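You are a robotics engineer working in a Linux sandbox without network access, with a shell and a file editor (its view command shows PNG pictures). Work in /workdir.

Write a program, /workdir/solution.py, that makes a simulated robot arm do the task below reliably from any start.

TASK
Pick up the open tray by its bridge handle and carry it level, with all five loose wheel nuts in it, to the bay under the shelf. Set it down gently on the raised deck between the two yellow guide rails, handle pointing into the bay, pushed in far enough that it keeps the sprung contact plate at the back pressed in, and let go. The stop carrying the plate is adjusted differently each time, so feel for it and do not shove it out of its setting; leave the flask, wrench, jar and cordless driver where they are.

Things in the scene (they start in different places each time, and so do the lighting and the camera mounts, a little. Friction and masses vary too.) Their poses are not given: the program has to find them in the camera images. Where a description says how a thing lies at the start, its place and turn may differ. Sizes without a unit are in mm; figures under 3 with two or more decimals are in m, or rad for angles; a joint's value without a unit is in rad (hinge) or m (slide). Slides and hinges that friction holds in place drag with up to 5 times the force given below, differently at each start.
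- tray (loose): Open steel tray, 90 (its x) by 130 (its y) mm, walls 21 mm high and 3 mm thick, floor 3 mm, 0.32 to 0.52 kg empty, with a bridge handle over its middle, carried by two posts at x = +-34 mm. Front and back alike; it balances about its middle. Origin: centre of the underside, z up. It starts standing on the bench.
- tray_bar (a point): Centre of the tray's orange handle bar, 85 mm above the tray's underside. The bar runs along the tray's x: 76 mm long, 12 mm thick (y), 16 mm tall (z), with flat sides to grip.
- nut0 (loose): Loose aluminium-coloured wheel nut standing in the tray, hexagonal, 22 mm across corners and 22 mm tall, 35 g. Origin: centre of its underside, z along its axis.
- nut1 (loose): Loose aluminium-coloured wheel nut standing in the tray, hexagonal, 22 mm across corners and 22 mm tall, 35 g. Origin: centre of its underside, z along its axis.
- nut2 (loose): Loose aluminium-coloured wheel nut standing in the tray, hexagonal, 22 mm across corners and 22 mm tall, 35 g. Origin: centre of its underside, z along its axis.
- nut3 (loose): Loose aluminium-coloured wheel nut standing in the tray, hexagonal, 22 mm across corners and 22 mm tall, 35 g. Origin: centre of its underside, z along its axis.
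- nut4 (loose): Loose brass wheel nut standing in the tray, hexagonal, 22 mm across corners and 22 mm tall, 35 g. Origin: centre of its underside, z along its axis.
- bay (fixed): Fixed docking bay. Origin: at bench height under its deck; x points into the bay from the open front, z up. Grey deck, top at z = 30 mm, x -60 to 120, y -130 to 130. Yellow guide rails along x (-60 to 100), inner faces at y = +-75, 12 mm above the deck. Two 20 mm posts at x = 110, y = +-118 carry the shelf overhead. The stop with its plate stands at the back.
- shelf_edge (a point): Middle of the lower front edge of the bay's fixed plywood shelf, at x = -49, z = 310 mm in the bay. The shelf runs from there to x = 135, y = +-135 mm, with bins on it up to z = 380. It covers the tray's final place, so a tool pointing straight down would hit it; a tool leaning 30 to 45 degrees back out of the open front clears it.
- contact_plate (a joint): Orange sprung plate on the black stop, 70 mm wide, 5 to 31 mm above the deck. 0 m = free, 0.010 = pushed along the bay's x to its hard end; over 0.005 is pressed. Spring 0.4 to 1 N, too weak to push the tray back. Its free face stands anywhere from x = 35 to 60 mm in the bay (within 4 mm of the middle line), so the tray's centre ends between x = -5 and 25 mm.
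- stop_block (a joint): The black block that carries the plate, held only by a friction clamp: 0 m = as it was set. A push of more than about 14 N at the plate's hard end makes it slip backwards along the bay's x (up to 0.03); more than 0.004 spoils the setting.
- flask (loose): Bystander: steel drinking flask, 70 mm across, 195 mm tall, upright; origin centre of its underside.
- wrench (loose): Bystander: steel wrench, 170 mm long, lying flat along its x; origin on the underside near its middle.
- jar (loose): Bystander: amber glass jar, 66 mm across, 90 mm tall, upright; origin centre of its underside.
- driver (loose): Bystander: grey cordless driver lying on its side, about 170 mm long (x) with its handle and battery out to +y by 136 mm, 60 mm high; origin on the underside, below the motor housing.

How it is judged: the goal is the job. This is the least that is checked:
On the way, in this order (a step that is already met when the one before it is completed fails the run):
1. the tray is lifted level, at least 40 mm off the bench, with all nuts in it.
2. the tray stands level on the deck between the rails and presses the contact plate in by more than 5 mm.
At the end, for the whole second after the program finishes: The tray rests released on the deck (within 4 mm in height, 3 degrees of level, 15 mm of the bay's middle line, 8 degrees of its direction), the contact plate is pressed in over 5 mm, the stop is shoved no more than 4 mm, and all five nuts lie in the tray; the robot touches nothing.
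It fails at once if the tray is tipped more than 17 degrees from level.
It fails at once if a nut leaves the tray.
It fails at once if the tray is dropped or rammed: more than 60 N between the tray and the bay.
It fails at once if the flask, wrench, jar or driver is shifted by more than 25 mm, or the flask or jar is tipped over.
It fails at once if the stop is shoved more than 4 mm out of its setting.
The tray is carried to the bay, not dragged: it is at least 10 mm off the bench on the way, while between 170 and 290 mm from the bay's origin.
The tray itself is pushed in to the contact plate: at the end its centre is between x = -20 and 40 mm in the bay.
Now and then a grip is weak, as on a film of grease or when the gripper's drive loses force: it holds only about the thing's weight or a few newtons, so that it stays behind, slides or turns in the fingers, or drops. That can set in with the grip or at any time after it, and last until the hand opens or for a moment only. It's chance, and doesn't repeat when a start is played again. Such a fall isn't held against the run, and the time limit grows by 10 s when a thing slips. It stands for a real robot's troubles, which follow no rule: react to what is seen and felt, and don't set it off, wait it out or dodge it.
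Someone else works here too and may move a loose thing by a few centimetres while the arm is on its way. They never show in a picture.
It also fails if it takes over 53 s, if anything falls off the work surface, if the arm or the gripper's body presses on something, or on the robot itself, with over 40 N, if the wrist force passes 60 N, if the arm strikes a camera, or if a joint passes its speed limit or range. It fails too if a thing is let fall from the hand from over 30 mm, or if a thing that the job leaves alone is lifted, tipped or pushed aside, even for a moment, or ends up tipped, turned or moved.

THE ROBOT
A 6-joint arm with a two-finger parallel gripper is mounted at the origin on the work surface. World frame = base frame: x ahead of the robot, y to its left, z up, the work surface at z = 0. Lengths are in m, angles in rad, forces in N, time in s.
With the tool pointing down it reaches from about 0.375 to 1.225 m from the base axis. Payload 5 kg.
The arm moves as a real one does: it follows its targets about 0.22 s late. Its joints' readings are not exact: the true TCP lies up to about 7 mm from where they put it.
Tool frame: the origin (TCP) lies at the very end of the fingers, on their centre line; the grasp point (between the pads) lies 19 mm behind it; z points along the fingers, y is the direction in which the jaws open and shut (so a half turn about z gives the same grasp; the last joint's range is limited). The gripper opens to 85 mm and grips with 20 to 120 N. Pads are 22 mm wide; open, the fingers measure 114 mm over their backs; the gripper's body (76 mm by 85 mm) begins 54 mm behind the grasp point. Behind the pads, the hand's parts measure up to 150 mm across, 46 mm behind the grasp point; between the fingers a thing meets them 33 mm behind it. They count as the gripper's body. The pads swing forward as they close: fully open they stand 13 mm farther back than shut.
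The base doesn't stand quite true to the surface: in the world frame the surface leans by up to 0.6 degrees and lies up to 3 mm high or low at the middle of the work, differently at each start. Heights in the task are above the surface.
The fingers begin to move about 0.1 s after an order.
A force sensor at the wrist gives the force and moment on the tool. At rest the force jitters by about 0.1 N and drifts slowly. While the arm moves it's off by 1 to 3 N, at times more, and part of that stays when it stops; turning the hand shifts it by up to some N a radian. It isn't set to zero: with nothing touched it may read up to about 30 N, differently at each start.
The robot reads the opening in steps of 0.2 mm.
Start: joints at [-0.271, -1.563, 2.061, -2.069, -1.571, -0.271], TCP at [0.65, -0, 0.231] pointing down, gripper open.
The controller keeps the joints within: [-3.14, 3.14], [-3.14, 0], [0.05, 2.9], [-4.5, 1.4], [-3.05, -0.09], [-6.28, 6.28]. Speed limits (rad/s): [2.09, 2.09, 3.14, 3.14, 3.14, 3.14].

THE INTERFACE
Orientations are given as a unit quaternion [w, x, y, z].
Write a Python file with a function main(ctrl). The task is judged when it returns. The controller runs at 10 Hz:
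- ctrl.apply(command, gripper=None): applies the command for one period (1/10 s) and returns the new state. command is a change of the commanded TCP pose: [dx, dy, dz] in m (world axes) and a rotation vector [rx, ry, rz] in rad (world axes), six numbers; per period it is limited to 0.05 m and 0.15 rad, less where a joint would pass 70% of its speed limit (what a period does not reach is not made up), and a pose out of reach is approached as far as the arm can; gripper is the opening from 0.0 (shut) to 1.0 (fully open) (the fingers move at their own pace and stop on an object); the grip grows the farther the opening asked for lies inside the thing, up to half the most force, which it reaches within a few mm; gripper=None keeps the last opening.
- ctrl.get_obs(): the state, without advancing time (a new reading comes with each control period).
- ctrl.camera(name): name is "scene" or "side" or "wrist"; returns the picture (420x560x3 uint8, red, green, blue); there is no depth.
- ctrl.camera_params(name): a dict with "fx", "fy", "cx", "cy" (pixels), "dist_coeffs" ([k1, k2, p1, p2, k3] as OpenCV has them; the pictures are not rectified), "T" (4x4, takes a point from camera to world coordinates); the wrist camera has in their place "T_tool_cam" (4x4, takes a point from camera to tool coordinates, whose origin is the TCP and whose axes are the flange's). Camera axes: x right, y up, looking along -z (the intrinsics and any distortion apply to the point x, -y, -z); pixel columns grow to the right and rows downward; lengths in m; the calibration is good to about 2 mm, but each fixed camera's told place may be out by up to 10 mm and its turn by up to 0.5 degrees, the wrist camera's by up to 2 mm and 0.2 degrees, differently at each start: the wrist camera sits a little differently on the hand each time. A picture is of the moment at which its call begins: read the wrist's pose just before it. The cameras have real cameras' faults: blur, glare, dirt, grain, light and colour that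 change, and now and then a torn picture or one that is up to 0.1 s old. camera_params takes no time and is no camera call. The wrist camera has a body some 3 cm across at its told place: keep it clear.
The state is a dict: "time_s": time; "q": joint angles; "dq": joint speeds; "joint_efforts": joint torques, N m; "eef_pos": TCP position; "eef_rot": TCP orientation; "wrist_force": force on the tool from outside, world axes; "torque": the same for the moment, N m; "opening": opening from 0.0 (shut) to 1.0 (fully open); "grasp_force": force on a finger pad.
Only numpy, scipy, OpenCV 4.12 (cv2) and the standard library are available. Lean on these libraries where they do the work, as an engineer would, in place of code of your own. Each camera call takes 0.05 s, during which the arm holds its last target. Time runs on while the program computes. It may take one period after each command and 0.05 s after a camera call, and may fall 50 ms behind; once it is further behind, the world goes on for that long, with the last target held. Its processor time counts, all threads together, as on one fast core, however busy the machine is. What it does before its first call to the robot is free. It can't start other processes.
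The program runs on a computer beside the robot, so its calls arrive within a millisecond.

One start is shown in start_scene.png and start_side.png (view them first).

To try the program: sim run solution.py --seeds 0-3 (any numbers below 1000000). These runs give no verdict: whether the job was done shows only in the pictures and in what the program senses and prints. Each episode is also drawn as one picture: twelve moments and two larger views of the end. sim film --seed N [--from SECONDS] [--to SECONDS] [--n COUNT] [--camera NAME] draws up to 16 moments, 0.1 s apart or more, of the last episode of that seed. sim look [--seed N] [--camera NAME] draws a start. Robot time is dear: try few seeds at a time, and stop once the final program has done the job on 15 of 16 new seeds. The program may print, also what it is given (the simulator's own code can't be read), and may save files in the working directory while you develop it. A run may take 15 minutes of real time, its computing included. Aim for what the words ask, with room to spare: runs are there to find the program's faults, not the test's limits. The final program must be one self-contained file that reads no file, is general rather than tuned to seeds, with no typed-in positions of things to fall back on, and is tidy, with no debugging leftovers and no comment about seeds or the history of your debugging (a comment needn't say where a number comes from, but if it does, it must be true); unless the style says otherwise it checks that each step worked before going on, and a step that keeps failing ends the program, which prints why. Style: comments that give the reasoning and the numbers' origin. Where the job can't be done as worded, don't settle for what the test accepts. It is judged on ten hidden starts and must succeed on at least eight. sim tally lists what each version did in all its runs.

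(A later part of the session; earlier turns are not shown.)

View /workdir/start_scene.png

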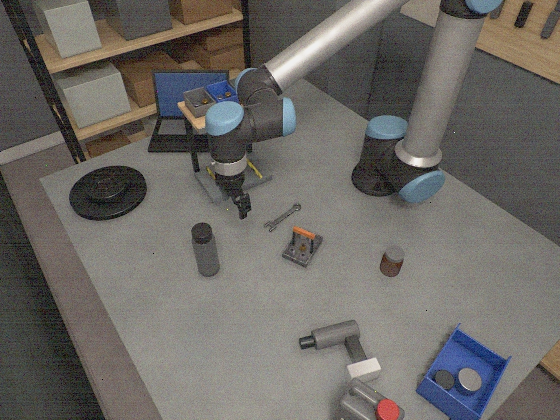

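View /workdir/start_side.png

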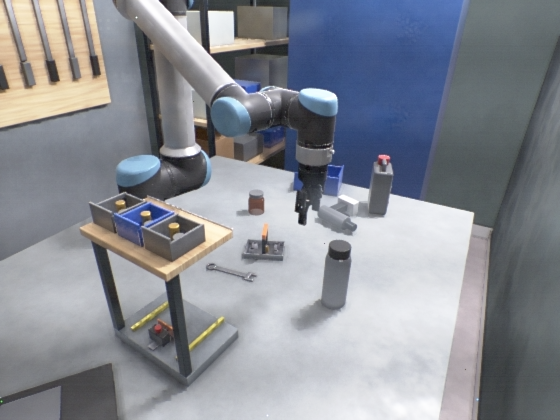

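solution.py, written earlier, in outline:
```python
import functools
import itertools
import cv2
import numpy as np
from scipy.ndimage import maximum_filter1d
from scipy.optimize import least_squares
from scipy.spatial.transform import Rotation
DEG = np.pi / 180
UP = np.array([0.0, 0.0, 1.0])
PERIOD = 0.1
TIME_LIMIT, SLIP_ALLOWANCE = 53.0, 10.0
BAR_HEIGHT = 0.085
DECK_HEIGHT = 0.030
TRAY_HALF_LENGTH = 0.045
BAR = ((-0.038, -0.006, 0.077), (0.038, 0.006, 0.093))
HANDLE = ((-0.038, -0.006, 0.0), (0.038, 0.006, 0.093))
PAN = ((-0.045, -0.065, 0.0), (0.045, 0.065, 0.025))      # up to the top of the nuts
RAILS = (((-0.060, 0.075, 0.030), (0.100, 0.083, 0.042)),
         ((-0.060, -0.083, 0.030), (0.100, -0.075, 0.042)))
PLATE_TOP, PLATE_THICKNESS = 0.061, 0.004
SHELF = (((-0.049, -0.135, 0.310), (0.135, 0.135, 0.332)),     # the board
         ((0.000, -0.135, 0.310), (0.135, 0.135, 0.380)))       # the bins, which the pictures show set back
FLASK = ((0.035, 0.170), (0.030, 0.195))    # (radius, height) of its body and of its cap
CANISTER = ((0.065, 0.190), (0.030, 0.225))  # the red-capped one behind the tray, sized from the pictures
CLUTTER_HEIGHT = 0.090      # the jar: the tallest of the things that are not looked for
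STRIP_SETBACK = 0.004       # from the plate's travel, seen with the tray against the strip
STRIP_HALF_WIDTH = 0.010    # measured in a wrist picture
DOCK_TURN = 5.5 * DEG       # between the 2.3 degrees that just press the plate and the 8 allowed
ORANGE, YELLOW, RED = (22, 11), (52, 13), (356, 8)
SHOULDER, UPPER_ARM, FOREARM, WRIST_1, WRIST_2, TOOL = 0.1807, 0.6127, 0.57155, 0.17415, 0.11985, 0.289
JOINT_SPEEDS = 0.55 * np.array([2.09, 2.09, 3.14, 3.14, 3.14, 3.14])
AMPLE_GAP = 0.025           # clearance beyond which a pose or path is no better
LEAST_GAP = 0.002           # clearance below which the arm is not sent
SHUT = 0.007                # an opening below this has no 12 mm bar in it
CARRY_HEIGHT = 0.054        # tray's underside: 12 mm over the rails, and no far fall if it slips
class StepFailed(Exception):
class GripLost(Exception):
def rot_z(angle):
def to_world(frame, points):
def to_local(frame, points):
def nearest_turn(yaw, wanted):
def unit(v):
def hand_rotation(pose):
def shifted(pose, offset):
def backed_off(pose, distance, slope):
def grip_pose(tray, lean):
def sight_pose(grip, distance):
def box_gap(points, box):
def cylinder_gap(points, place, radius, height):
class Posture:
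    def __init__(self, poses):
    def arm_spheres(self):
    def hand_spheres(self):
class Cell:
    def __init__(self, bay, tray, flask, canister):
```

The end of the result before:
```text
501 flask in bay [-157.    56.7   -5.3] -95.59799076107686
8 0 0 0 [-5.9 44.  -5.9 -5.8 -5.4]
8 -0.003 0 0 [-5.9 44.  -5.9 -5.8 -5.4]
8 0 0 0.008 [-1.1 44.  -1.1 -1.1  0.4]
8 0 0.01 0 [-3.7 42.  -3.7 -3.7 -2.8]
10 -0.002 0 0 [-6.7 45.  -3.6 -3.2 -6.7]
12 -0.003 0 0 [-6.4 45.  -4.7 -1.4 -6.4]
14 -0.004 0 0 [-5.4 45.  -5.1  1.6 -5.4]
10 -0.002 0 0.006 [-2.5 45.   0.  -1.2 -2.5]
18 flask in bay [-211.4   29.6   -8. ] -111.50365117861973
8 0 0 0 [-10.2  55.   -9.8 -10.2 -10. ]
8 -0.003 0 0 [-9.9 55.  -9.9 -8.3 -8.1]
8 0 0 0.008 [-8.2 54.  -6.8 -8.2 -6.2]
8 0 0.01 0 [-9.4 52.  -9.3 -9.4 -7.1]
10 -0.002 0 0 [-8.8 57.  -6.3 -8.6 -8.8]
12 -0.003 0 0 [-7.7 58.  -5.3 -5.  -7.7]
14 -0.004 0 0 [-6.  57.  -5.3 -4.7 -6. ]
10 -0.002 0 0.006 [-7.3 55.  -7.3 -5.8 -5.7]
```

```bash
cd /workdir && sim run solution.py --seeds 504-509 | sed 's/(forces smoothed[^)]*)//' | grep -v printed | tee fin12.txt
```

```text
seed 504: ran (36.52 s, 0.92 s of it while the program computed)
  peaks : {'wrist_N': 8.78, 'joint_speed': 0.44}
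      3.4 s  bay measured, plate at x = 54.5 mm
      5.4 s  lean 52 deg, landing at x = -22 mm, turned 5.5 deg
     11.3 s  tray lifted, 6.6 N
     17.9 s  tray set down, +0.6 mm from the expected height
     19.5 s  pushing with lean 46 deg, turned 0 deg
     28.0 s  stop felt +7.0 mm from where it was seen
     35.1 s  plate pressed 5.7 mm, tray +1.6 mm off the middle, turned 4.9 deg
    done: the tray is docked
seed 505: ran (39.95 s, 0.85 s of it while the program computed)
  peaks : {'wrist_N': 10.12, 'joint_speed': 0.46}
      3.1 s  bay measured, plate at x = 55.5 mm
      5.3 s  lean 52 deg, landing at x = -22 mm, turned 5.5 deg
     11.6 s  tray lifted, 8.9 N
     18.9 s  tray set down, -0.9 mm from the expected height
     20.5 s  pushing with lean 46 deg, turned 0 deg
     28.4 s  stop felt +5.2 mm from where it was seen
     28.5 s  trimming the tray's turn by +1.1 deg
     38.5 s  plate pressed 6.7 mm, tray -1.5 mm off the middle, turned 5.7 deg
    done: the tray is docked
seed 506: ran (39.75 s, 0.85 s of it while the program computed)
  peaks : {'wrist_N': 10.69, 'joint_speed': 0.43}
      3.5 s  bay measured, plate at x = 49.5 mm
      5.5 s  lean 52 deg, landing at x = -22 mm, turned 5.5 deg
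     11.2 s  tray lifted, 7.4 N
     17.9 s  tray set down, +0.1 mm from the expected height
     19.4 s  pushing with lean 46 deg, turned 0 deg
     27.2 s  stop felt +5.5 mm from where it was seen
     27.4 s  trimming the tray's turn by +3.1 deg
     38.3 s  plate pressed 6.6 mm, tray -0.5 mm off the middle, turned 4.9 deg
    done: the tray is docked
seed 507: ran (36.38 s, 0.88 s of it while the program computed)
  peaks : {'wrist_N': 9.0, 'joint_speed': 0.43}
      3.5 s  bay measured, plate at x = 56.1 mm
      5.5 s  lean 52 deg, landing at x = -22 mm, turned 5.5 deg
     11.3 s  tray lifted, 7.1 N
     18.1 s  tray set down, -0.3 mm from the expected height
     19.7 s  pushing with lean 46 deg, turned 0 deg
     27.9 s  stop felt +5.8 mm from where it was seen
     34.9 s  plate pressed 7.2 mm, tray +0.1 mm off the middle, turned 5.8 deg
    done: the tray is docked
seed 508: ran (46.53 s, 0.82 s of it while the program computed)
  peaks : {'wrist_N': 8.42, 'joint_speed': 0.43}
      3.6 s  bay measured, plate at x = 45.9 mm
      6.0 s  lean 62 deg, landing at x = -22 mm, turned 5.5 deg
     12.8 s  the tray slid in the fingers
     15.8 s  lean 62 deg, landing at x = -22 mm, turned 5.5 deg
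     22.3 s  tray lifted, 9.0 N
     28.9 s  tray set down, +3.0 mm from the expected height
     30.5 s  pushing with lean 46 deg, turned 0 deg
     37.9 s  stop felt +6.7 mm from where it was seen
     45.1 s  plate pressed 6.7 mm, tray -1.0 mm off the middle, turned 5.5 deg
    done: the tray is docked
seed 509: ran (35.3 s, 0.85 s of it while the program computed)
  peaks : {'wrist_N': 8.83, 'joint_speed': 0.42}
      3.5 s  bay measured, plate at x = 40.1 mm
      5.4 s  lean 52 deg, landing at x = -22 mm, turned 5.5 deg
     11.2 s  tray lifted, 8.4 N
     17.9 s  tray set down, -0.9 mm from the expected height
     19.5 s  pushing with lean 46 deg, turned 0 deg
     26.8 s  stop felt +4.9 mm from where it was seen
     33.9 s  plate pressed 7.0 mm, tray +1.0 mm off the middle, turned 5.2 deg
    done: the tray is docked
seed 504 drawn, picture: /workdir/pics/film_126_504.png
seed 505 drawn, picture: /workdir/pics/film_126_505.png
seed 506 drawn, picture: /workdir/pics/film_126_506.png
seed 507 drawn, picture: /workdir/pics/film_126_507.png
seed 508 drawn, picture: /workdir/pics/film_126_508.png
seed 509 drawn, picture: /workdir/pics/film_126_509.png
6 run
```

```bash
cd /workdir && sim run solution.py --seeds 510-515 | sed 's/(forces smoothed[^)]*)//' | grep -v printed | tee fin13.txt
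```

```text
seed 510: ran (34.4 s, 0.9 s of it while the program computed)
  peaks : {'wrist_N': 7.95, 'joint_speed': 0.44}
      3.6 s  bay measured, plate at x = 45.2 mm
      5.2 s  lean 56 deg, landing at x = -22 mm, turned 5.5 deg
     11.5 s  tray lifted, 8.0 N
     16.9 s  tray set down, +1.6 mm from the expected height
     18.5 s  pushing with lean 46 deg, turned 0 deg
     25.8 s  stop felt +4.9 mm from where it was seen
     33.0 s  plate pressed 7.0 mm, tray -1.3 mm off the middle, turned 5.2 deg
    done: the tray is docked
seed 511: ran (34.7 s, 0.9 s of it while the program computed)
  peaks : {'wrist_N': 6.4, 'joint_speed': 0.52}
      3.3 s  bay measured, plate at x = 60.4 mm
      5.2 s  lean 52 deg, landing at x = -22 mm, turned 5.5 deg
     10.8 s  tray lifted, 8.0 N
     16.6 s  tray set down, +1.0 mm from the expected height
     18.2 s  pushing with lean 46 deg, turned 0 deg
     26.2 s  stop felt +5.2 mm from where it was seen
     33.2 s  plate pressed 6.7 mm, tray +0.3 mm off the middle, turned 5.5 deg
    done: the tray is docked
seed 512: ran (35.88 s, 0.88 s of it while the program computed)
  peaks : {'wrist_N': 9.2, 'joint_speed': 0.44}
      3.6 s  bay measured, plate at x = 38.8 mm
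      5.6 s  lean 60 deg, landing at x = -22 mm, turned 5.5 deg
     12.0 s  tray lifted, 6.2 N
     18.6 s  tray set down, +0.6 mm from the expected height
     20.2 s  pushing with lean 46 deg, turned 0 deg
     27.4 s  stop felt +5.2 mm from where it was seen
     34.4 s  plate pressed 6.0 mm, tray -1.5 mm off the middle, turned 4.6 deg
    done: the tray is docked
seed 513: ran (38.21 s, 0.86 s of it while the program computed)
  peaks : {'wrist_N': 7.29, 'joint_speed': 0.42}
      3.6 s  bay measured, plate at x = 44.8 mm
      5.5 s  lean 56 deg, landing at x = -22 mm, turned 5.5 deg
     11.8 s  tray lifted, 8.0 N
     18.3 s  tray set down, +0.5 mm from the expected height
     19.9 s  pushing with lean 46 deg, turned 0 deg
     27.4 s  stop felt +5.5 mm from where it was seen
     27.5 s  trimming the tray's turn by -1.0 deg
     36.8 s  plate pressed 6.8 mm, tray +0.4 mm off the middle, turned 5.3 deg
    done: the tray is docked
seed 514: ran (34.7 s, 0.85 s of it while the program computed)
  peaks : {'wrist_N': 6.93, 'joint_speed': 0.45}
      3.5 s  bay measured, plate at x = 49.5 mm
      5.4 s  lean 58 deg, landing at x = -22 mm, turned 5.5 deg
     11.2 s  tray lifted, 8.2 N
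     17.5 s  tray set down, +0.5 mm from the expected height
     19.1 s  pushing with lean 46 deg, turned 10 deg
     26.3 s  stop felt +4.3 mm from where it was seen
     33.2 s  plate pressed 6.5 mm, tray -0.5 mm off the middle, turned 5.6 deg
    done: the tray is docked
seed 515: ran (51.22 s, 0.87 s of it while the program computed)
  peaks : {'wrist_N': 6.47, 'joint_speed': 0.45}
      3.2 s  bay measured, plate at x = 53.5 mm
      5.5 s  lean 52 deg, landing at x = -22 mm, turned 5.5 deg
     14.7 s  the tray slid in the fingers
     17.6 s  lean 52 deg, landing at x = -22 mm, turned 5.5 deg
     23.1 s  tray lifted, 6.4 N
     30.8 s  tray set down, -1.3 mm from the expected height
     32.4 s  pushing with lean 46 deg, turned 0 deg
     39.8 s  stop felt +3.7 mm from where it was seen
     39.9 s  trimming the tray's turn by +1.2 deg
     49.8 s  plate pressed 6.4 mm, tray -0.9 mm off the middle, turned 5.0 deg
    done: the tray is docked
seed 510 drawn, picture: /workdir/pics/film_132_510.png
seed 511 drawn, picture: /workdir/pics/film_132_511.png
seed 512 drawn, picture: /workdir/pics/film_132_512.png
seed 513 drawn, picture: /workdir/pics/film_132_513.png
seed 514 drawn, picture: /workdir/pics/film_132_514.png
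seed 515 drawn, picture: /workdir/pics/film_132_515.png
6 run
```

```bash
cd /workdir && python3 - <<'EOF'
import cv2,glob,numpy as np,subprocess
W=[];S=[]
for s in range(500,516):
    f=[g for g in glob.glob(f'pics/film_*_{s}.png') if 'film_120' not in g][0];im=cv2.imread(f)
    w=im[675:1005,80:520].copy();cv2.putText(w,str(s),(5,320),0,.8,(0,0,255),2);W.append(w)
    a=cv2.cvtColor(im[60:225,60:270],6);b=cv2.cvtColor(im[510:675,960:1170],6);o=cv2.resize(np.dstack([b,b,a]),None,fx=2,fy=2,interpolation=cv2.INTER_CUBIC);cv2.putText(o,str(s),(5,320),0,.8,(0,255,0),2);S.append(o)
g=lambda T:np.vstack([np.hstack(T[i:i+4]) for i in range(0,len(T),4)])
cv2.imwrite('m0.png',g(W));cv2.imwrite('m1.png',g(S))
R=[]
for s,a,b in((502,9.2,16.2),(508,9.6,14.3),(515,9.0,16.2)):
    o=subprocess.run(f'sim film --seed {s} --from {a} --to {b} --n 12 --camera wrist',shell=True,capture_output=True,text=True).stdout;R.append(cv2.imread(o.split()[-1]))
cv2.imwrite('m2.png',np.vstack(R))
EOF
sim tally | tail -25
```

View /workdir/m0.png

View /workdir/m1.png

View /workdir/m2.png

```text
versions 1-19: 77 runs
version 20, dev.py: 2 runs, on seeds 110,115; peak wrist force 8 N, highest fall 0 mm, largest shift of a thing to be left alone 0 mm
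version 21, solution.py: 10 runs, on seeds 200-209; peak wrist force 10 N, highest fall 1 mm, largest shift of a thing to be left alone 0 mm
version 22, dev.py: 2 runs, on seeds 202,207; peak wrist force 8 N, highest fall 2 mm, largest shift of a thing to be left alone 1 mm
version 23, solution.py: 6 runs, on seeds 300-305; peak wrist force 12 N, highest fall 0 mm, largest shift of a thing to be left alone 33 mm
version 24, dev.py: 2 runs, on seeds 303,305; peak wrist force 8 N, highest fall 0 mm, largest shift of a thing to be left alone 32 mm
version 25, dev.py: 1 runs, on seeds 303; peak wrist force 8 N, highest fall 0 mm, largest shift of a thing to be left alone 0 mm
version 26, solution.py: 3 runs, on seeds 2,303,305; peak wrist force 10 N, highest fall 0 mm, largest shift of a thing to be left alone 32 mm
version 27, dev.py: 2 runs, on seeds 2,303; peak wrist force 10 N, highest fall 0 mm, largest shift of a thing to be left alone 0 mm
version 28, solution.py: 6 runs, on seeds 400-405; peak wrist force 12 N, highest fall 2 mm, largest shift of a thing to be left alone 0 mm
version 29, dev.py: 2 runs, on seeds 400-401; peak wrist force 7 N, highest fall 2 mm, largest shift of a thing to be left alone 0 mm
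version 30, solution.py as it stands: 18 runs, on seeds 400-401,500-515; peak wrist force 11 N, highest fall 0 mm, largest shift of a thing to be left alone 2 mm
version 31, dev.py: 1 runs, on seeds 501; peak wrist force 3 N, highest fall 0 mm, largest shift of a thing to be left alone 2 mm
```

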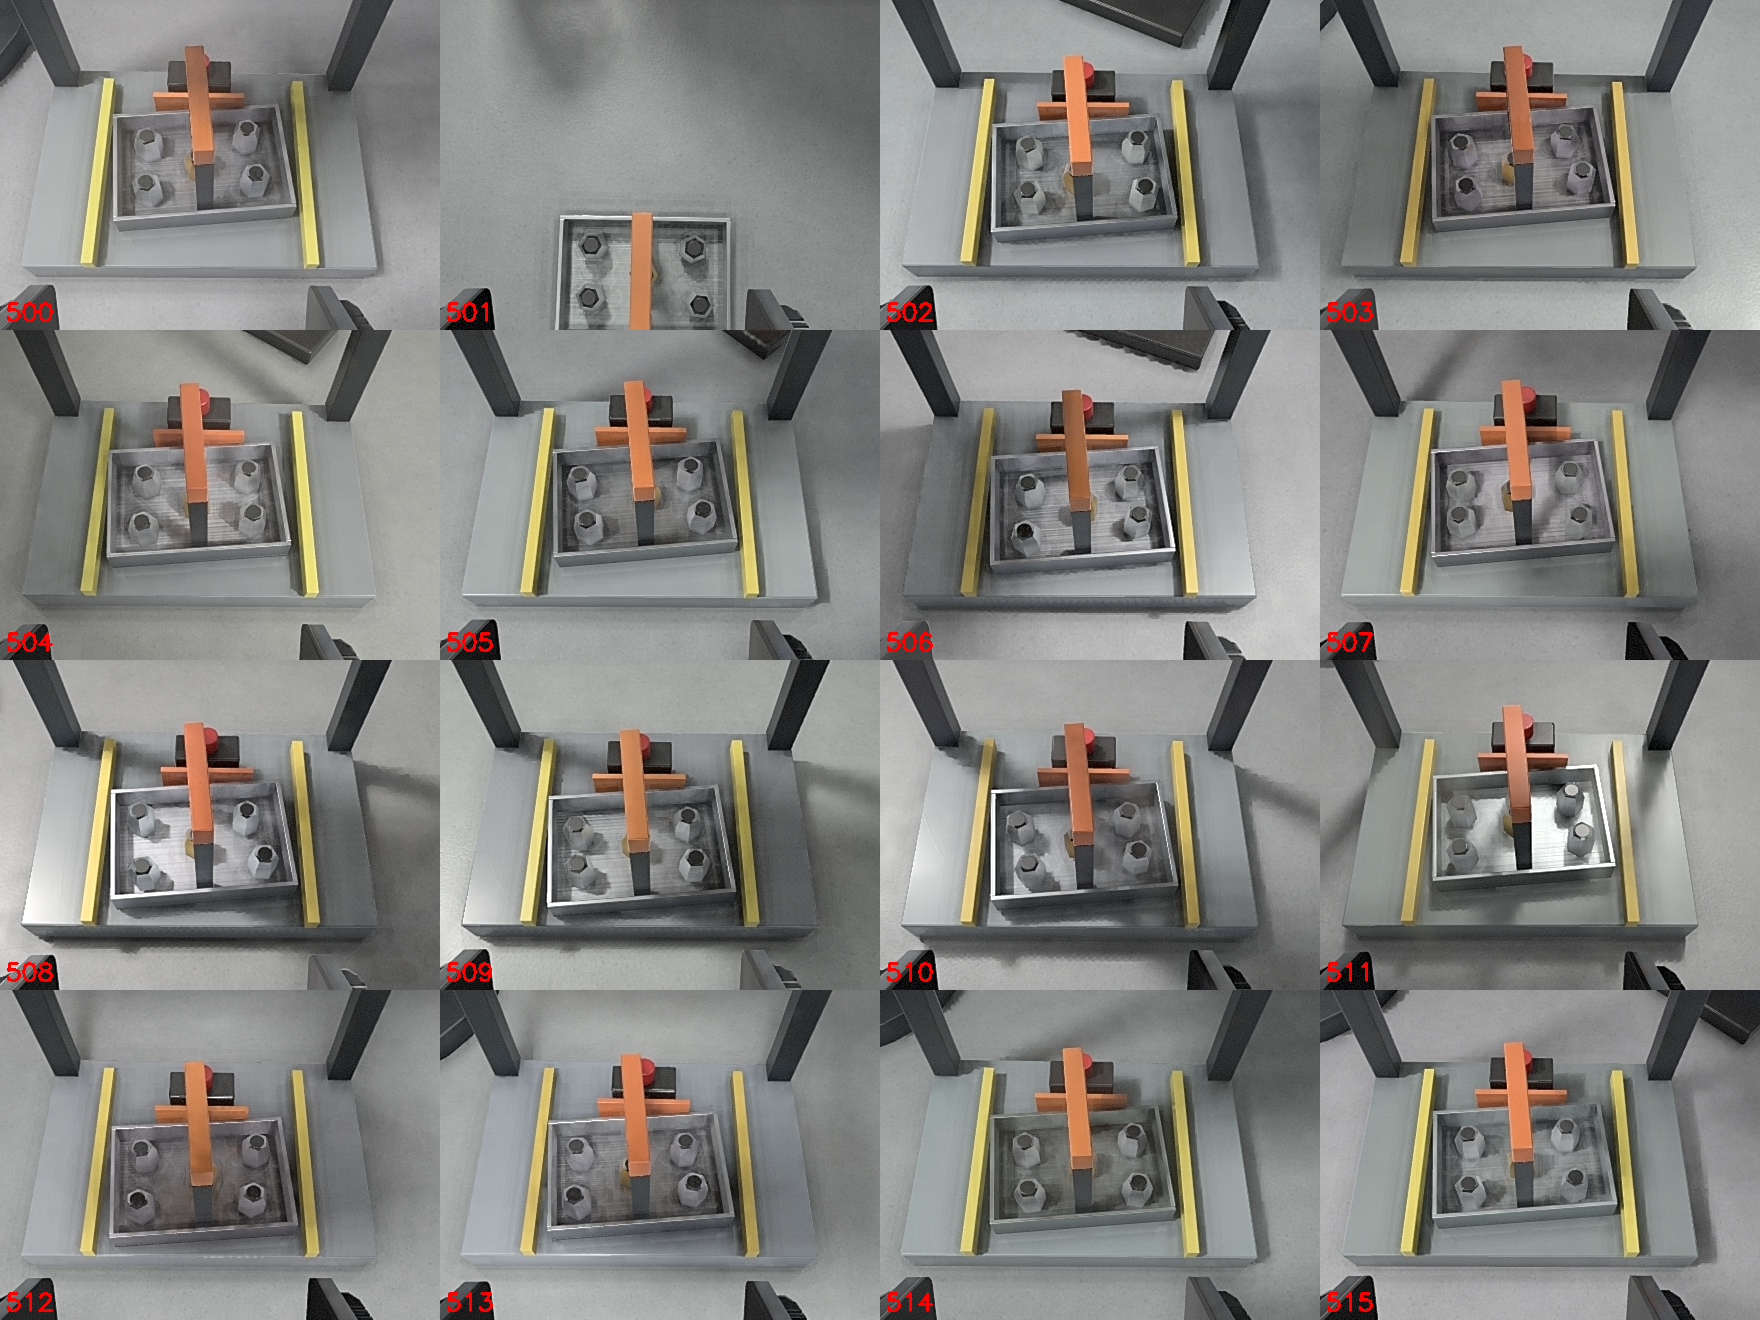

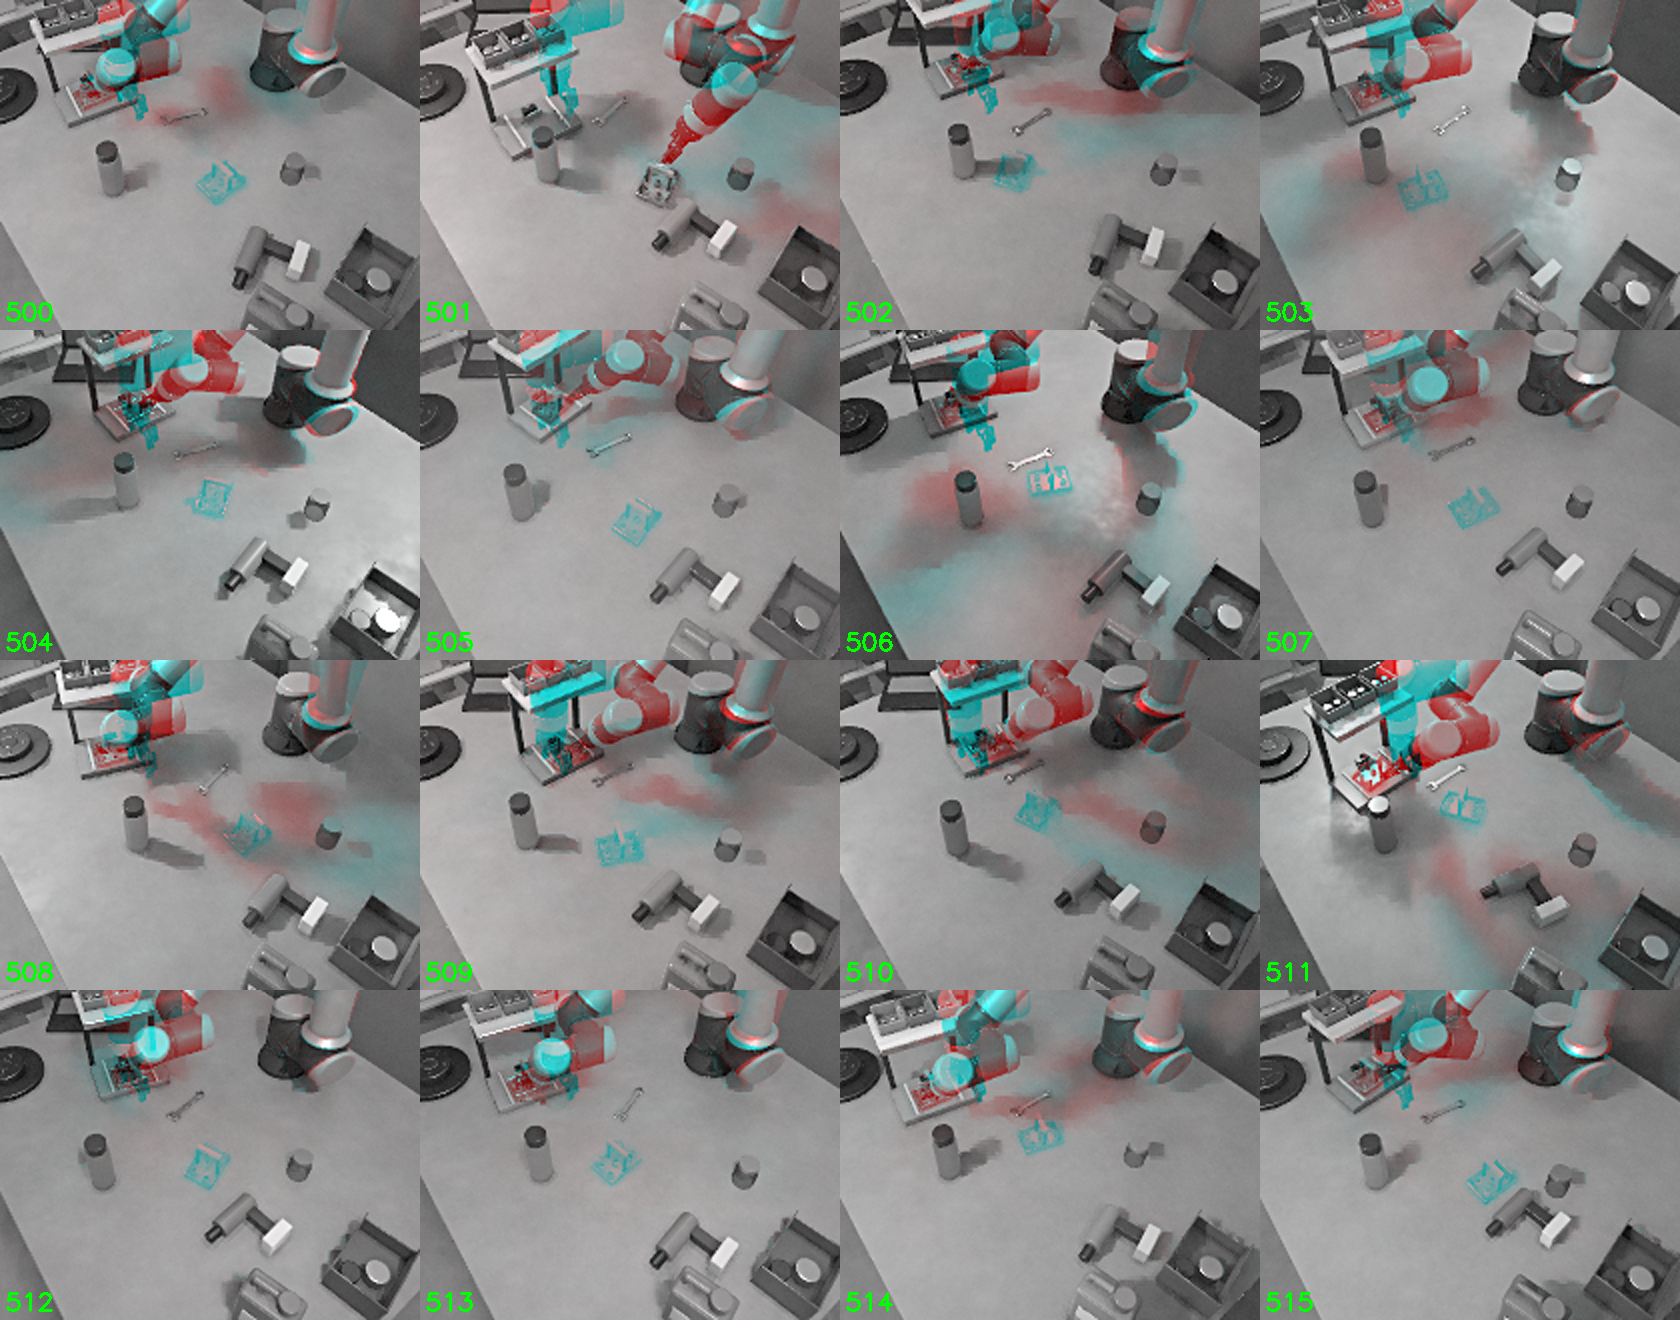

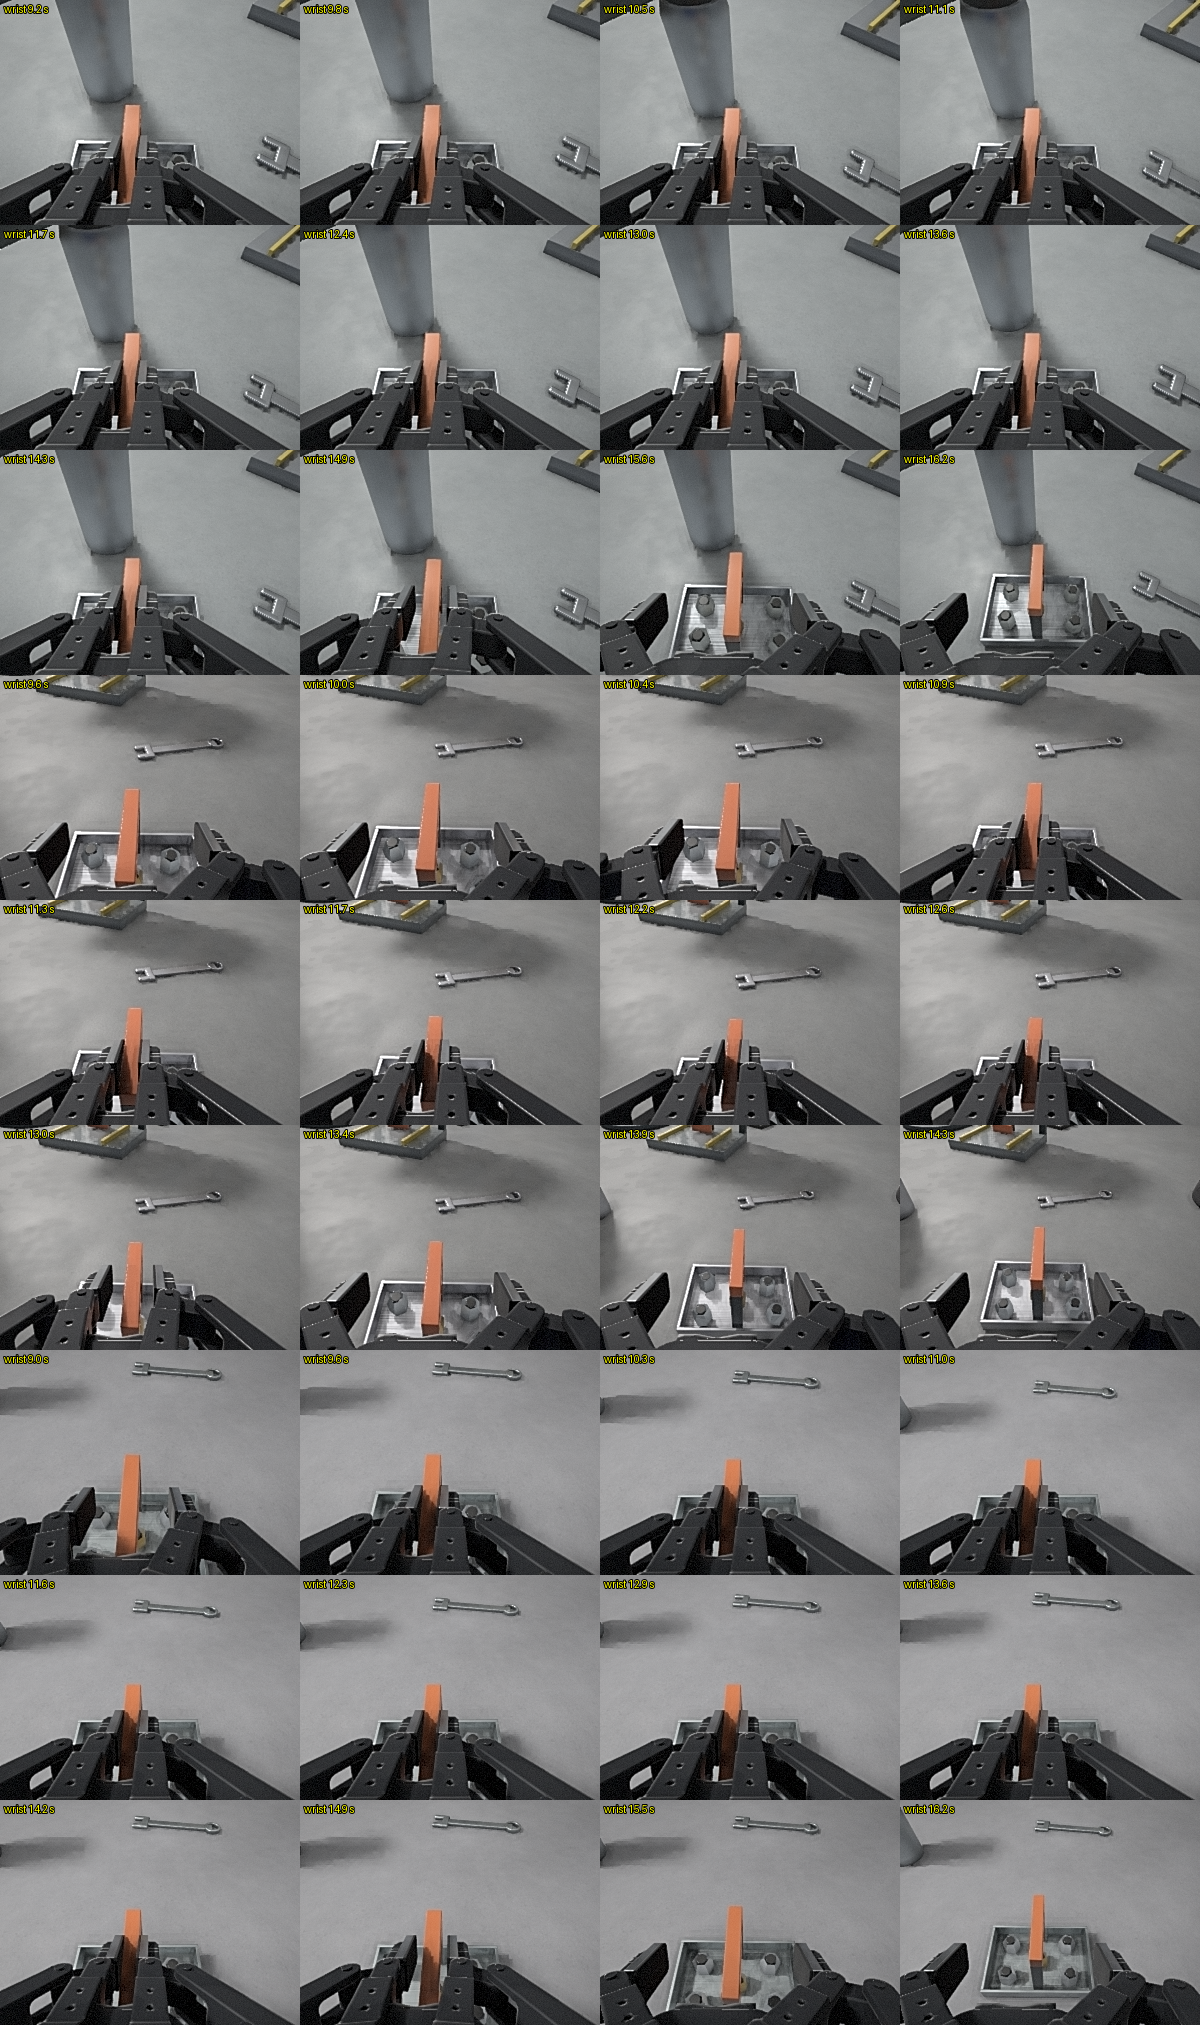

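```bash
cd /workdir && sim tally --help | head; sim tally | head -30; python3 - <<'EOF'
import cv2,subprocess,numpy as np
R=[]
for s,a,b,c in((305,1.2,4.5,'wrist'),(305,1.2,4.5,'side'),(501,1.2,4.5,'wrist')):
    o=subprocess.run(f'sim film --seed {s} --from {a} --to {b} --n 12 --camera {c}',shell=True,capture_output=True,text=True).stdout;R.append(cv2.imread(o.split()[-1]))
cv2.imwrite('m2.png',np.vstack(R))
EOF
```

View /workdir/m2.png

View /workdir/pics/film_102_305.png

```text
usage: sim tally [-h] [program]

positional arguments:
  program

options:
  -h, --help  show this help message and exit
versions 1-19: 77 runs
version 20, dev.py: 2 runs, on seeds 110,115; peak wrist force 8 N, highest fall 0 mm, largest shift of a thing to be left alone 0 mm
version 21, solution.py: 10 runs, on seeds 200-209; peak wrist force 10 N, highest fall 1 mm, largest shift of a thing to be left alone 0 mm
version 22, dev.py: 2 runs, on seeds 202,207; peak wrist force 8 N, highest fall 2 mm, largest shift of a thing to be left alone 1 mm
version 23, solution.py: 6 runs, on seeds 300-305; peak wrist force 12 N, highest fall 0 mm, largest shift of a thing to be left alone 33 mm
version 24, dev.py: 2 runs, on seeds 303,305; peak wrist force 8 N, highest fall 0 mm, largest shift of a thing to be left alone 32 mm
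version 25, dev.py: 1 runs, on seeds 303; peak wrist force 8 N, highest fall 0 mm, largest shift of a thing to be left alone 0 mm
version 26, solution.py: 3 runs, on seeds 2,303,305; peak wrist force 10 N, highest fall 0 mm, largest shift of a thing to be left alone 32 mm
version 27, dev.py: 2 runs, on seeds 2,303; peak wrist force 10 N, highest fall 0 mm, largest shift of a thing to be left alone 0 mm
version 28, solution.py: 6 runs, on seeds 400-405; peak wrist force 12 N, highest fall 2 mm, largest shift of a thing to be left alone 0 mm
version 29, dev.py: 2 runs, on seeds 400-401; peak wrist force 7 N, highest fall 2 mm, largest shift of a thing to be left alone 0 mm
version 30, solution.py as it stands: 18 runs, on seeds 400-401,500-515; peak wrist force 11 N, highest fall 0 mm, largest shift of a thing to be left alone 2 mm
version 31, dev.py: 1 runs, on seeds 501; peak wrist force 3 N, highest fall 0 mm, largest shift of a thing to be left alone 2 mm
```

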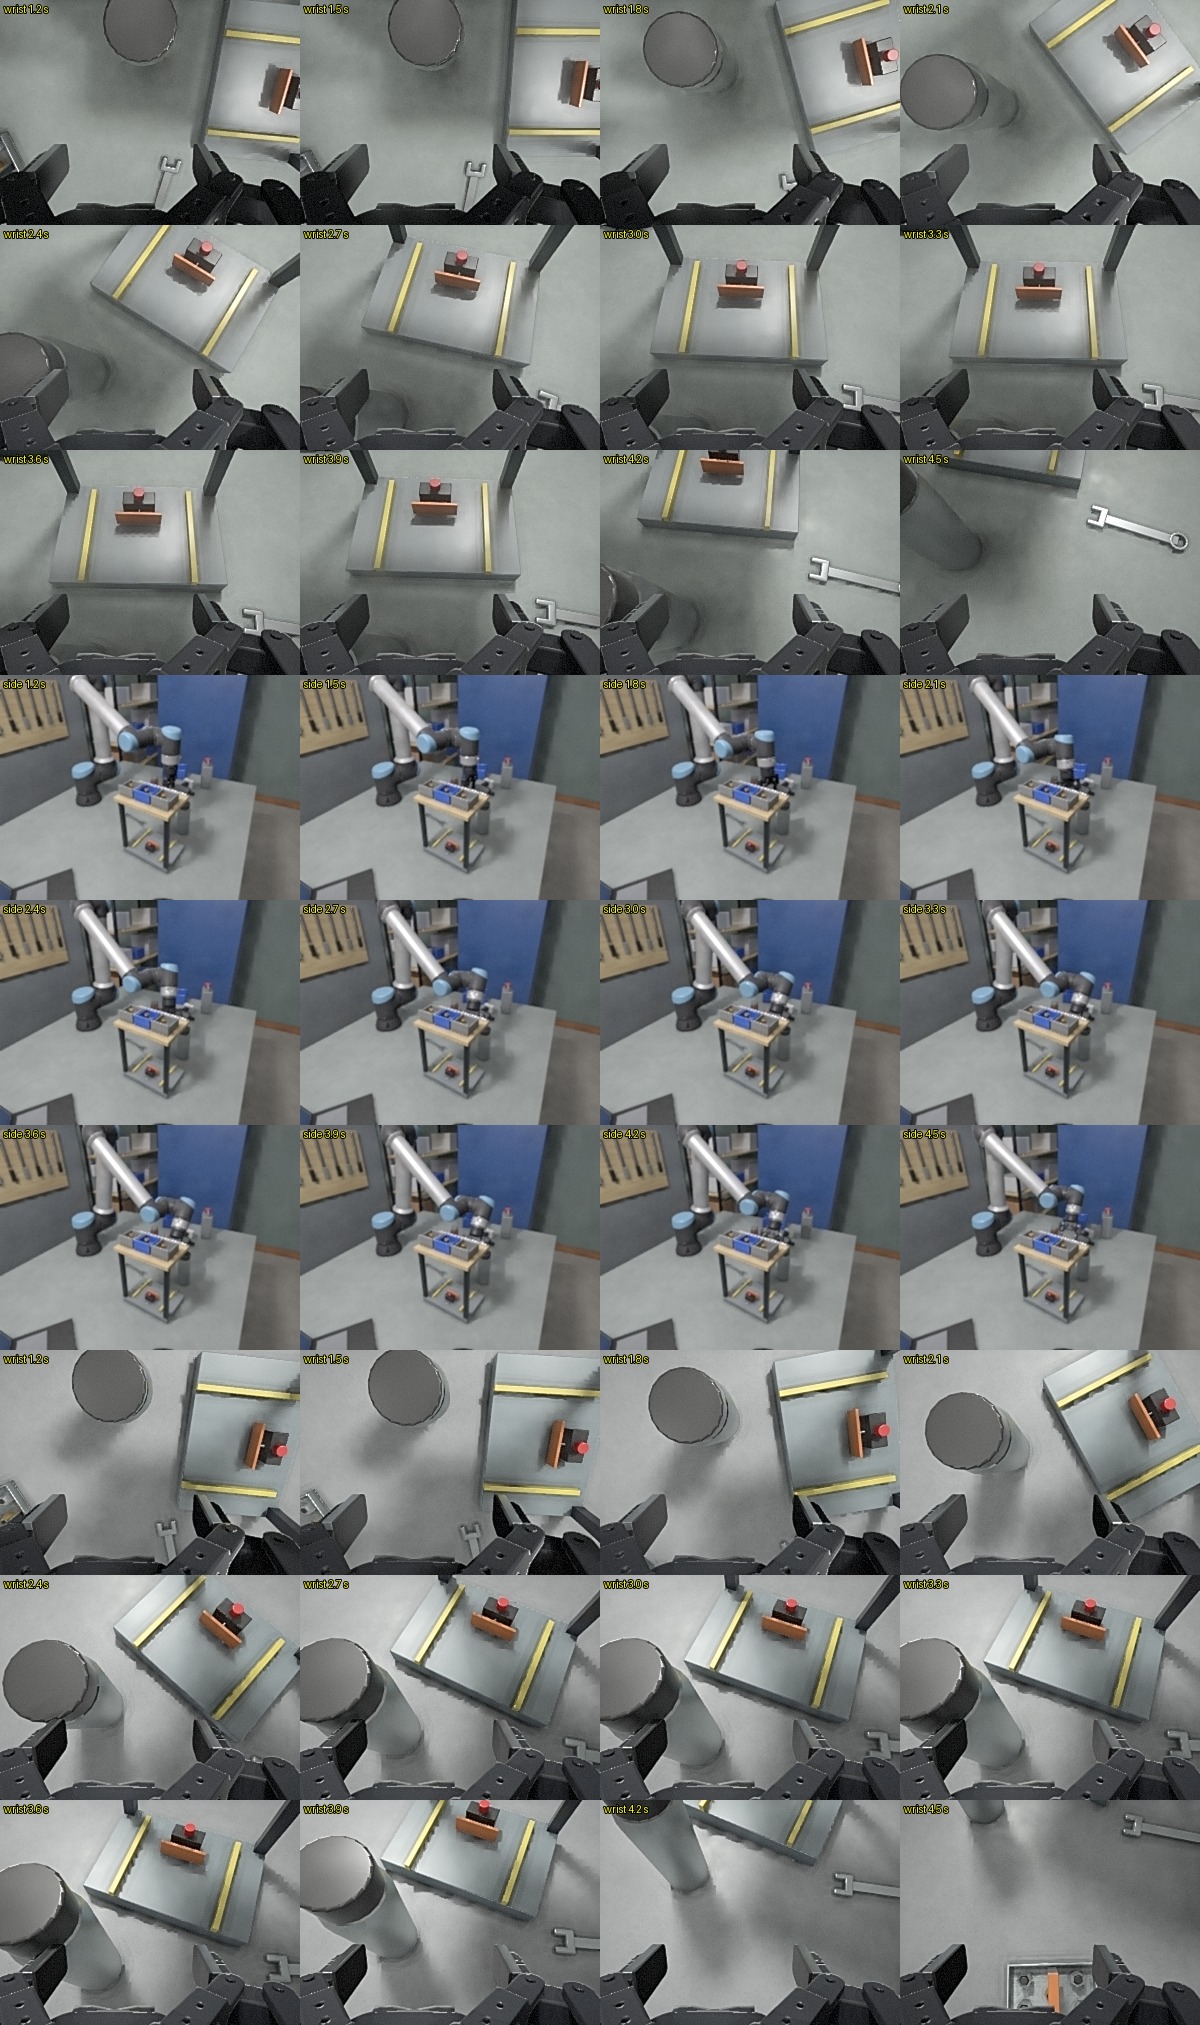

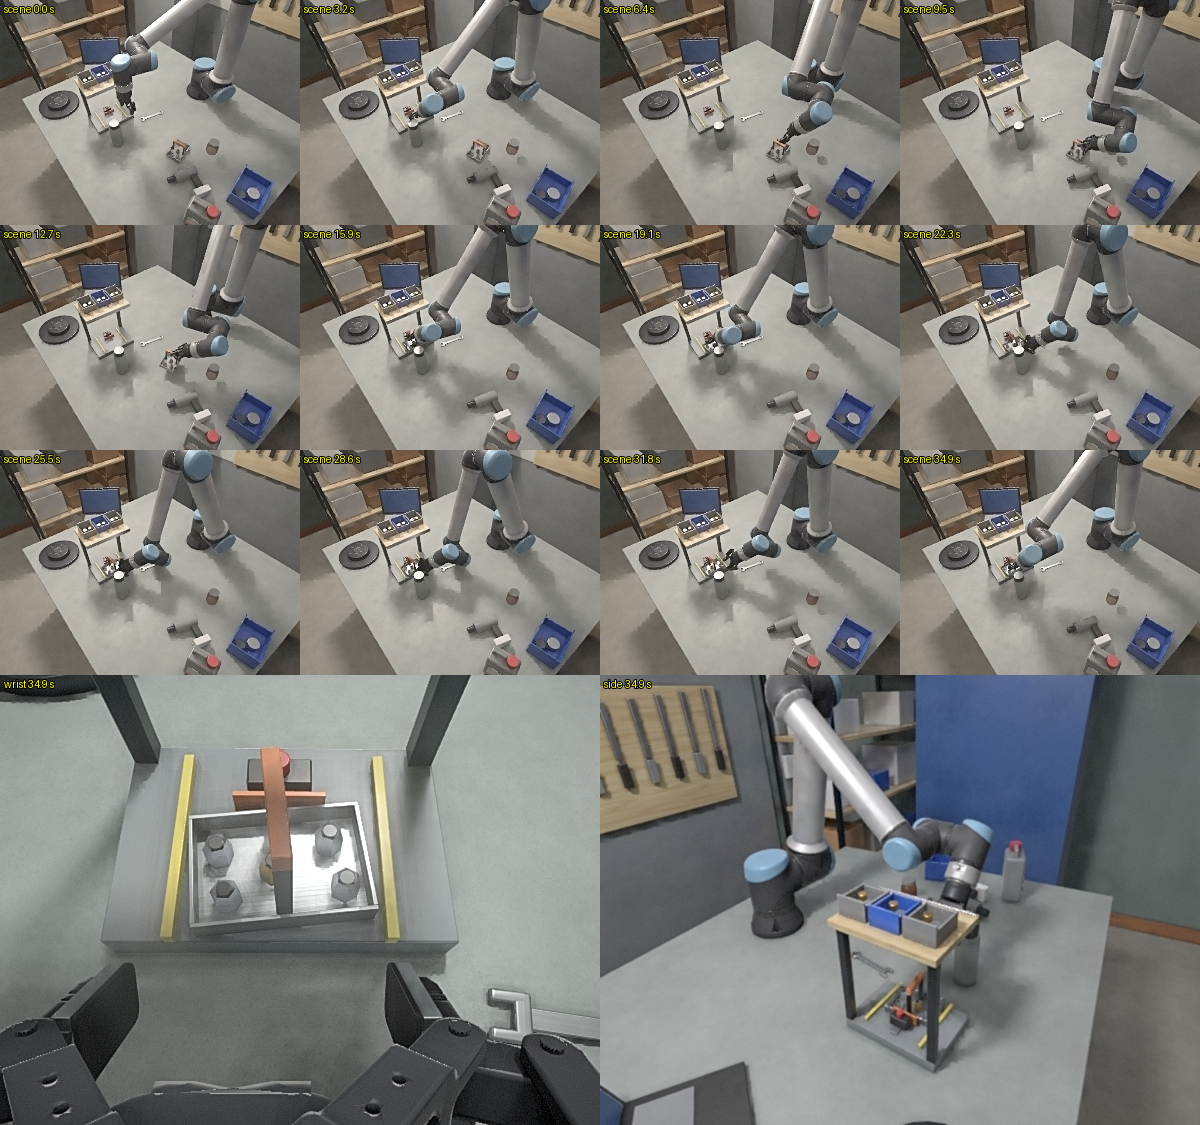

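```bash
cd /workdir && sim tally dev.py | tail -14 | cut -c1-200; cat > t118.py <<'EOF'
import pickle,glob;from solution import *
np.set_printoptions(precision=0,suppress=True,linewidth=200)
for f in sorted(glob.glob('d/run*.pkl')):
    steps,pics,fits,cd=pickle.load(open(f,'rb'))
    if not cd: continue
    V=[View(*p[3:5],np.array(p[4]['T'])) for p in pics[:2]];b=find_bay(V);f0=find_flask(V,b)[1];fl=cd['flask']
    if '305' in f: fl=find_flask([register(v,fits[0][-1]) for v in V],fits[0][-1])[1];print('305 moved',(cd['flask']-fl)*1e3)
    t=np.array([s[2]['time_s'] for s in steps]);P=np.array([s[2]['eef_pos'] for s in steps]);R=Rotation.from_quat([s[2]['eef_rot'] for s in steps],scalar_first=True).as_matrix();o=np.array([s[2]['opening'] for s in steps])
    G=[];H=[]
    for y,z,r in((.050,-.024,.015),(.052,-.045,.018),(.053,-.065,.022)):
        for s in(-1,1):
            c=P+R[:,:,1]*(s*y*o)[:,None]+R[:,:,2]*z;G.append(np.min([cylinder_gap(c,fl,*k) for k in FLASK],0)-r)
    G=np.min(G,0)*1e3
    seg=[(0,3.8),(3.8,6),(6,17),(17,24),(24,99)]
    print(f[5:-4].ljust(4),'flask',to_local(cd['bay'],fl)[:2]*1e3,'err',np.linalg.norm(f0-fl).round(3),np.array([G[(t>a)&(t<=b)].min(initial=999) for a,b in seg]))
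EOF
python3 t118.py
```

```text
versions 1-19: 77 runs
version 20, dev.py: 2 runs, on seeds 110,115; peak wrist force 8 N, highest fall 0 mm, largest shift of a thing to be left alone 0 mm
version 21, solution.py: 10 runs, on seeds 200-209; peak wrist force 10 N, highest fall 1 mm, largest shift of a thing to be left alone 0 mm
version 22, dev.py: 2 runs, on seeds 202,207; peak wrist force 8 N, highest fall 2 mm, largest shift of a thing to be left alone 1 mm
version 23, solution.py: 6 runs, on seeds 300-305; peak wrist force 12 N, highest fall 0 mm, largest shift of a thing to be left alone 33 mm
version 24, dev.py: 2 runs, on seeds 303,305; peak wrist force 8 N, highest fall 0 mm, largest shift of a thing to be left alone 32 mm
version 25, dev.py: 1 runs, on seeds 303; peak wrist force 8 N, highest fall 0 mm, largest shift of a thing to be left alone 0 mm
version 26, solution.py: 3 runs, on seeds 2,303,305; peak wrist force 10 N, highest fall 0 mm, largest shift of a thing to be left alone 32 mm
version 27, dev.py: 2 runs, on seeds 2,303; peak wrist force 10 N, highest fall 0 mm, largest shift of a thing to be left alone 0 mm
version 28, solution.py: 6 runs, on seeds 400-405; peak wrist force 12 N, highest fall 2 mm, largest shift of a thing to be left alone 0 mm
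version 29, dev.py: 2 runs, on seeds 400-401; peak wrist force 7 N, highest fall 2 mm, largest shift of a thing to be left alone 0 mm
version 30, solution.py: 18 runs, on seeds 400-401,500-515; peak wrist force 11 N, highest fall 0 mm, largest shift of a thing to be left alone 2 mm
version 31, dev.py as it stands: 1 runs, on seeds 501; peak wrist force 3 N, highest fall 0 mm, largest shift of a thing to be left alone 2 mm
0    flask [-286.   48.] err 0.015 [ 37.  64. 105.  75.  64.]
1    flask [-353.  275.] err 0.013 [ 98. 200. 251. 274. 244.]
10   flask [-311.   55.] err 0.014 [ 57.  34. 167. 114.  91.]
103  flask [-177.  324.] err 0.0 [ 59. 999. 999. 999. 999.]
11   flask [-401.  154.] err 0.002 [ 82. 186. 251. 221. 208.]
110  flask [-161.   99.] err 0.01 [18. 26. 66. 15.  4.]
115  flask [-185.   94.] err 0.016 [13. 32. 89. 33. 17.]
12   flask [-340.   42.] err 0.006 [ 66.  76. 125. 129. 125.]
13   flask [-317.   51.] err 0.012 [ 58.  61. 103. 116. 101.]
14   flask [-260.  290.] err 0.023 [132. 212. 245. 228. 206.]
15   flask [-250.  209.] err 0.011 [ 91. 129. 157. 139. 129.]
16   flask [-286.  235.] err 0.019 [124. 135. 157. 192. 176.]
17   flask [-380.  189.] err 0.004 [ 70. 147. 210. 232. 206.]
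18   flask [-211.   30.] err 0.013 [  3.  25. 999. 999. 999.]
19   flask [-327.  206.] err 0.003 [ 75. 158. 157. 148. 179.]
2    flask [-284.  109.] err 0.007 [55. 42. 83. 97. 80.]
202  flask [-346.  252.] err 0.001 [ 55. 117. 182. 186. 141.]
207  flask [-174.  178.] err 0.008 [ 87.  90. 101. 101.  77.]
21   flask [-396.  177.] err 0.005 [112. 188. 191. 204. 213.]
22   flask [-290.  194.] err 0.017 [ 54. 121. 148. 176. 139.]
3    flask [-381.  243.] err 0.002 [106. 191. 250. 271. 245.]
303  flask [-281.  101.] err 0.009 [ 59.  85. 129.  97.  79.]
305 moved [-13.  29.   0.]
305  flask [-178.   57.] err 0.015 [ -8. -11.  60.  27. 999.]
4    flask [-369.   75.] err 0.008 [ 84.  89. 128. 150. 155.]
400  flask [-406.  146.] err 0.013 [ 89.  98.  82.  83. 999.]
401  flask [-223.  166.] err 0.004 [ 60.  74. 154. 121. 999.]
5    flask [-350.   91.] err 0.002 [ 80.  74. 115. 147. 129.]
501  flask [-157.   57.] err 0.006 [-22.   7. 999. 999. 999.]
6    flask [-329.   53.] err 0.006 [ 62.  34.  74. 124. 109.]
7    flask [-239.   45.] err 0.017 [21. 43. 78. 47. 39.]
8    flask [-163.  343.] err 0.016 [ 95.  79.  75. 246. 238.]
9    flask [-243.  258.] err 0.01 [ 87.  91.  87. 192. 175.]
```

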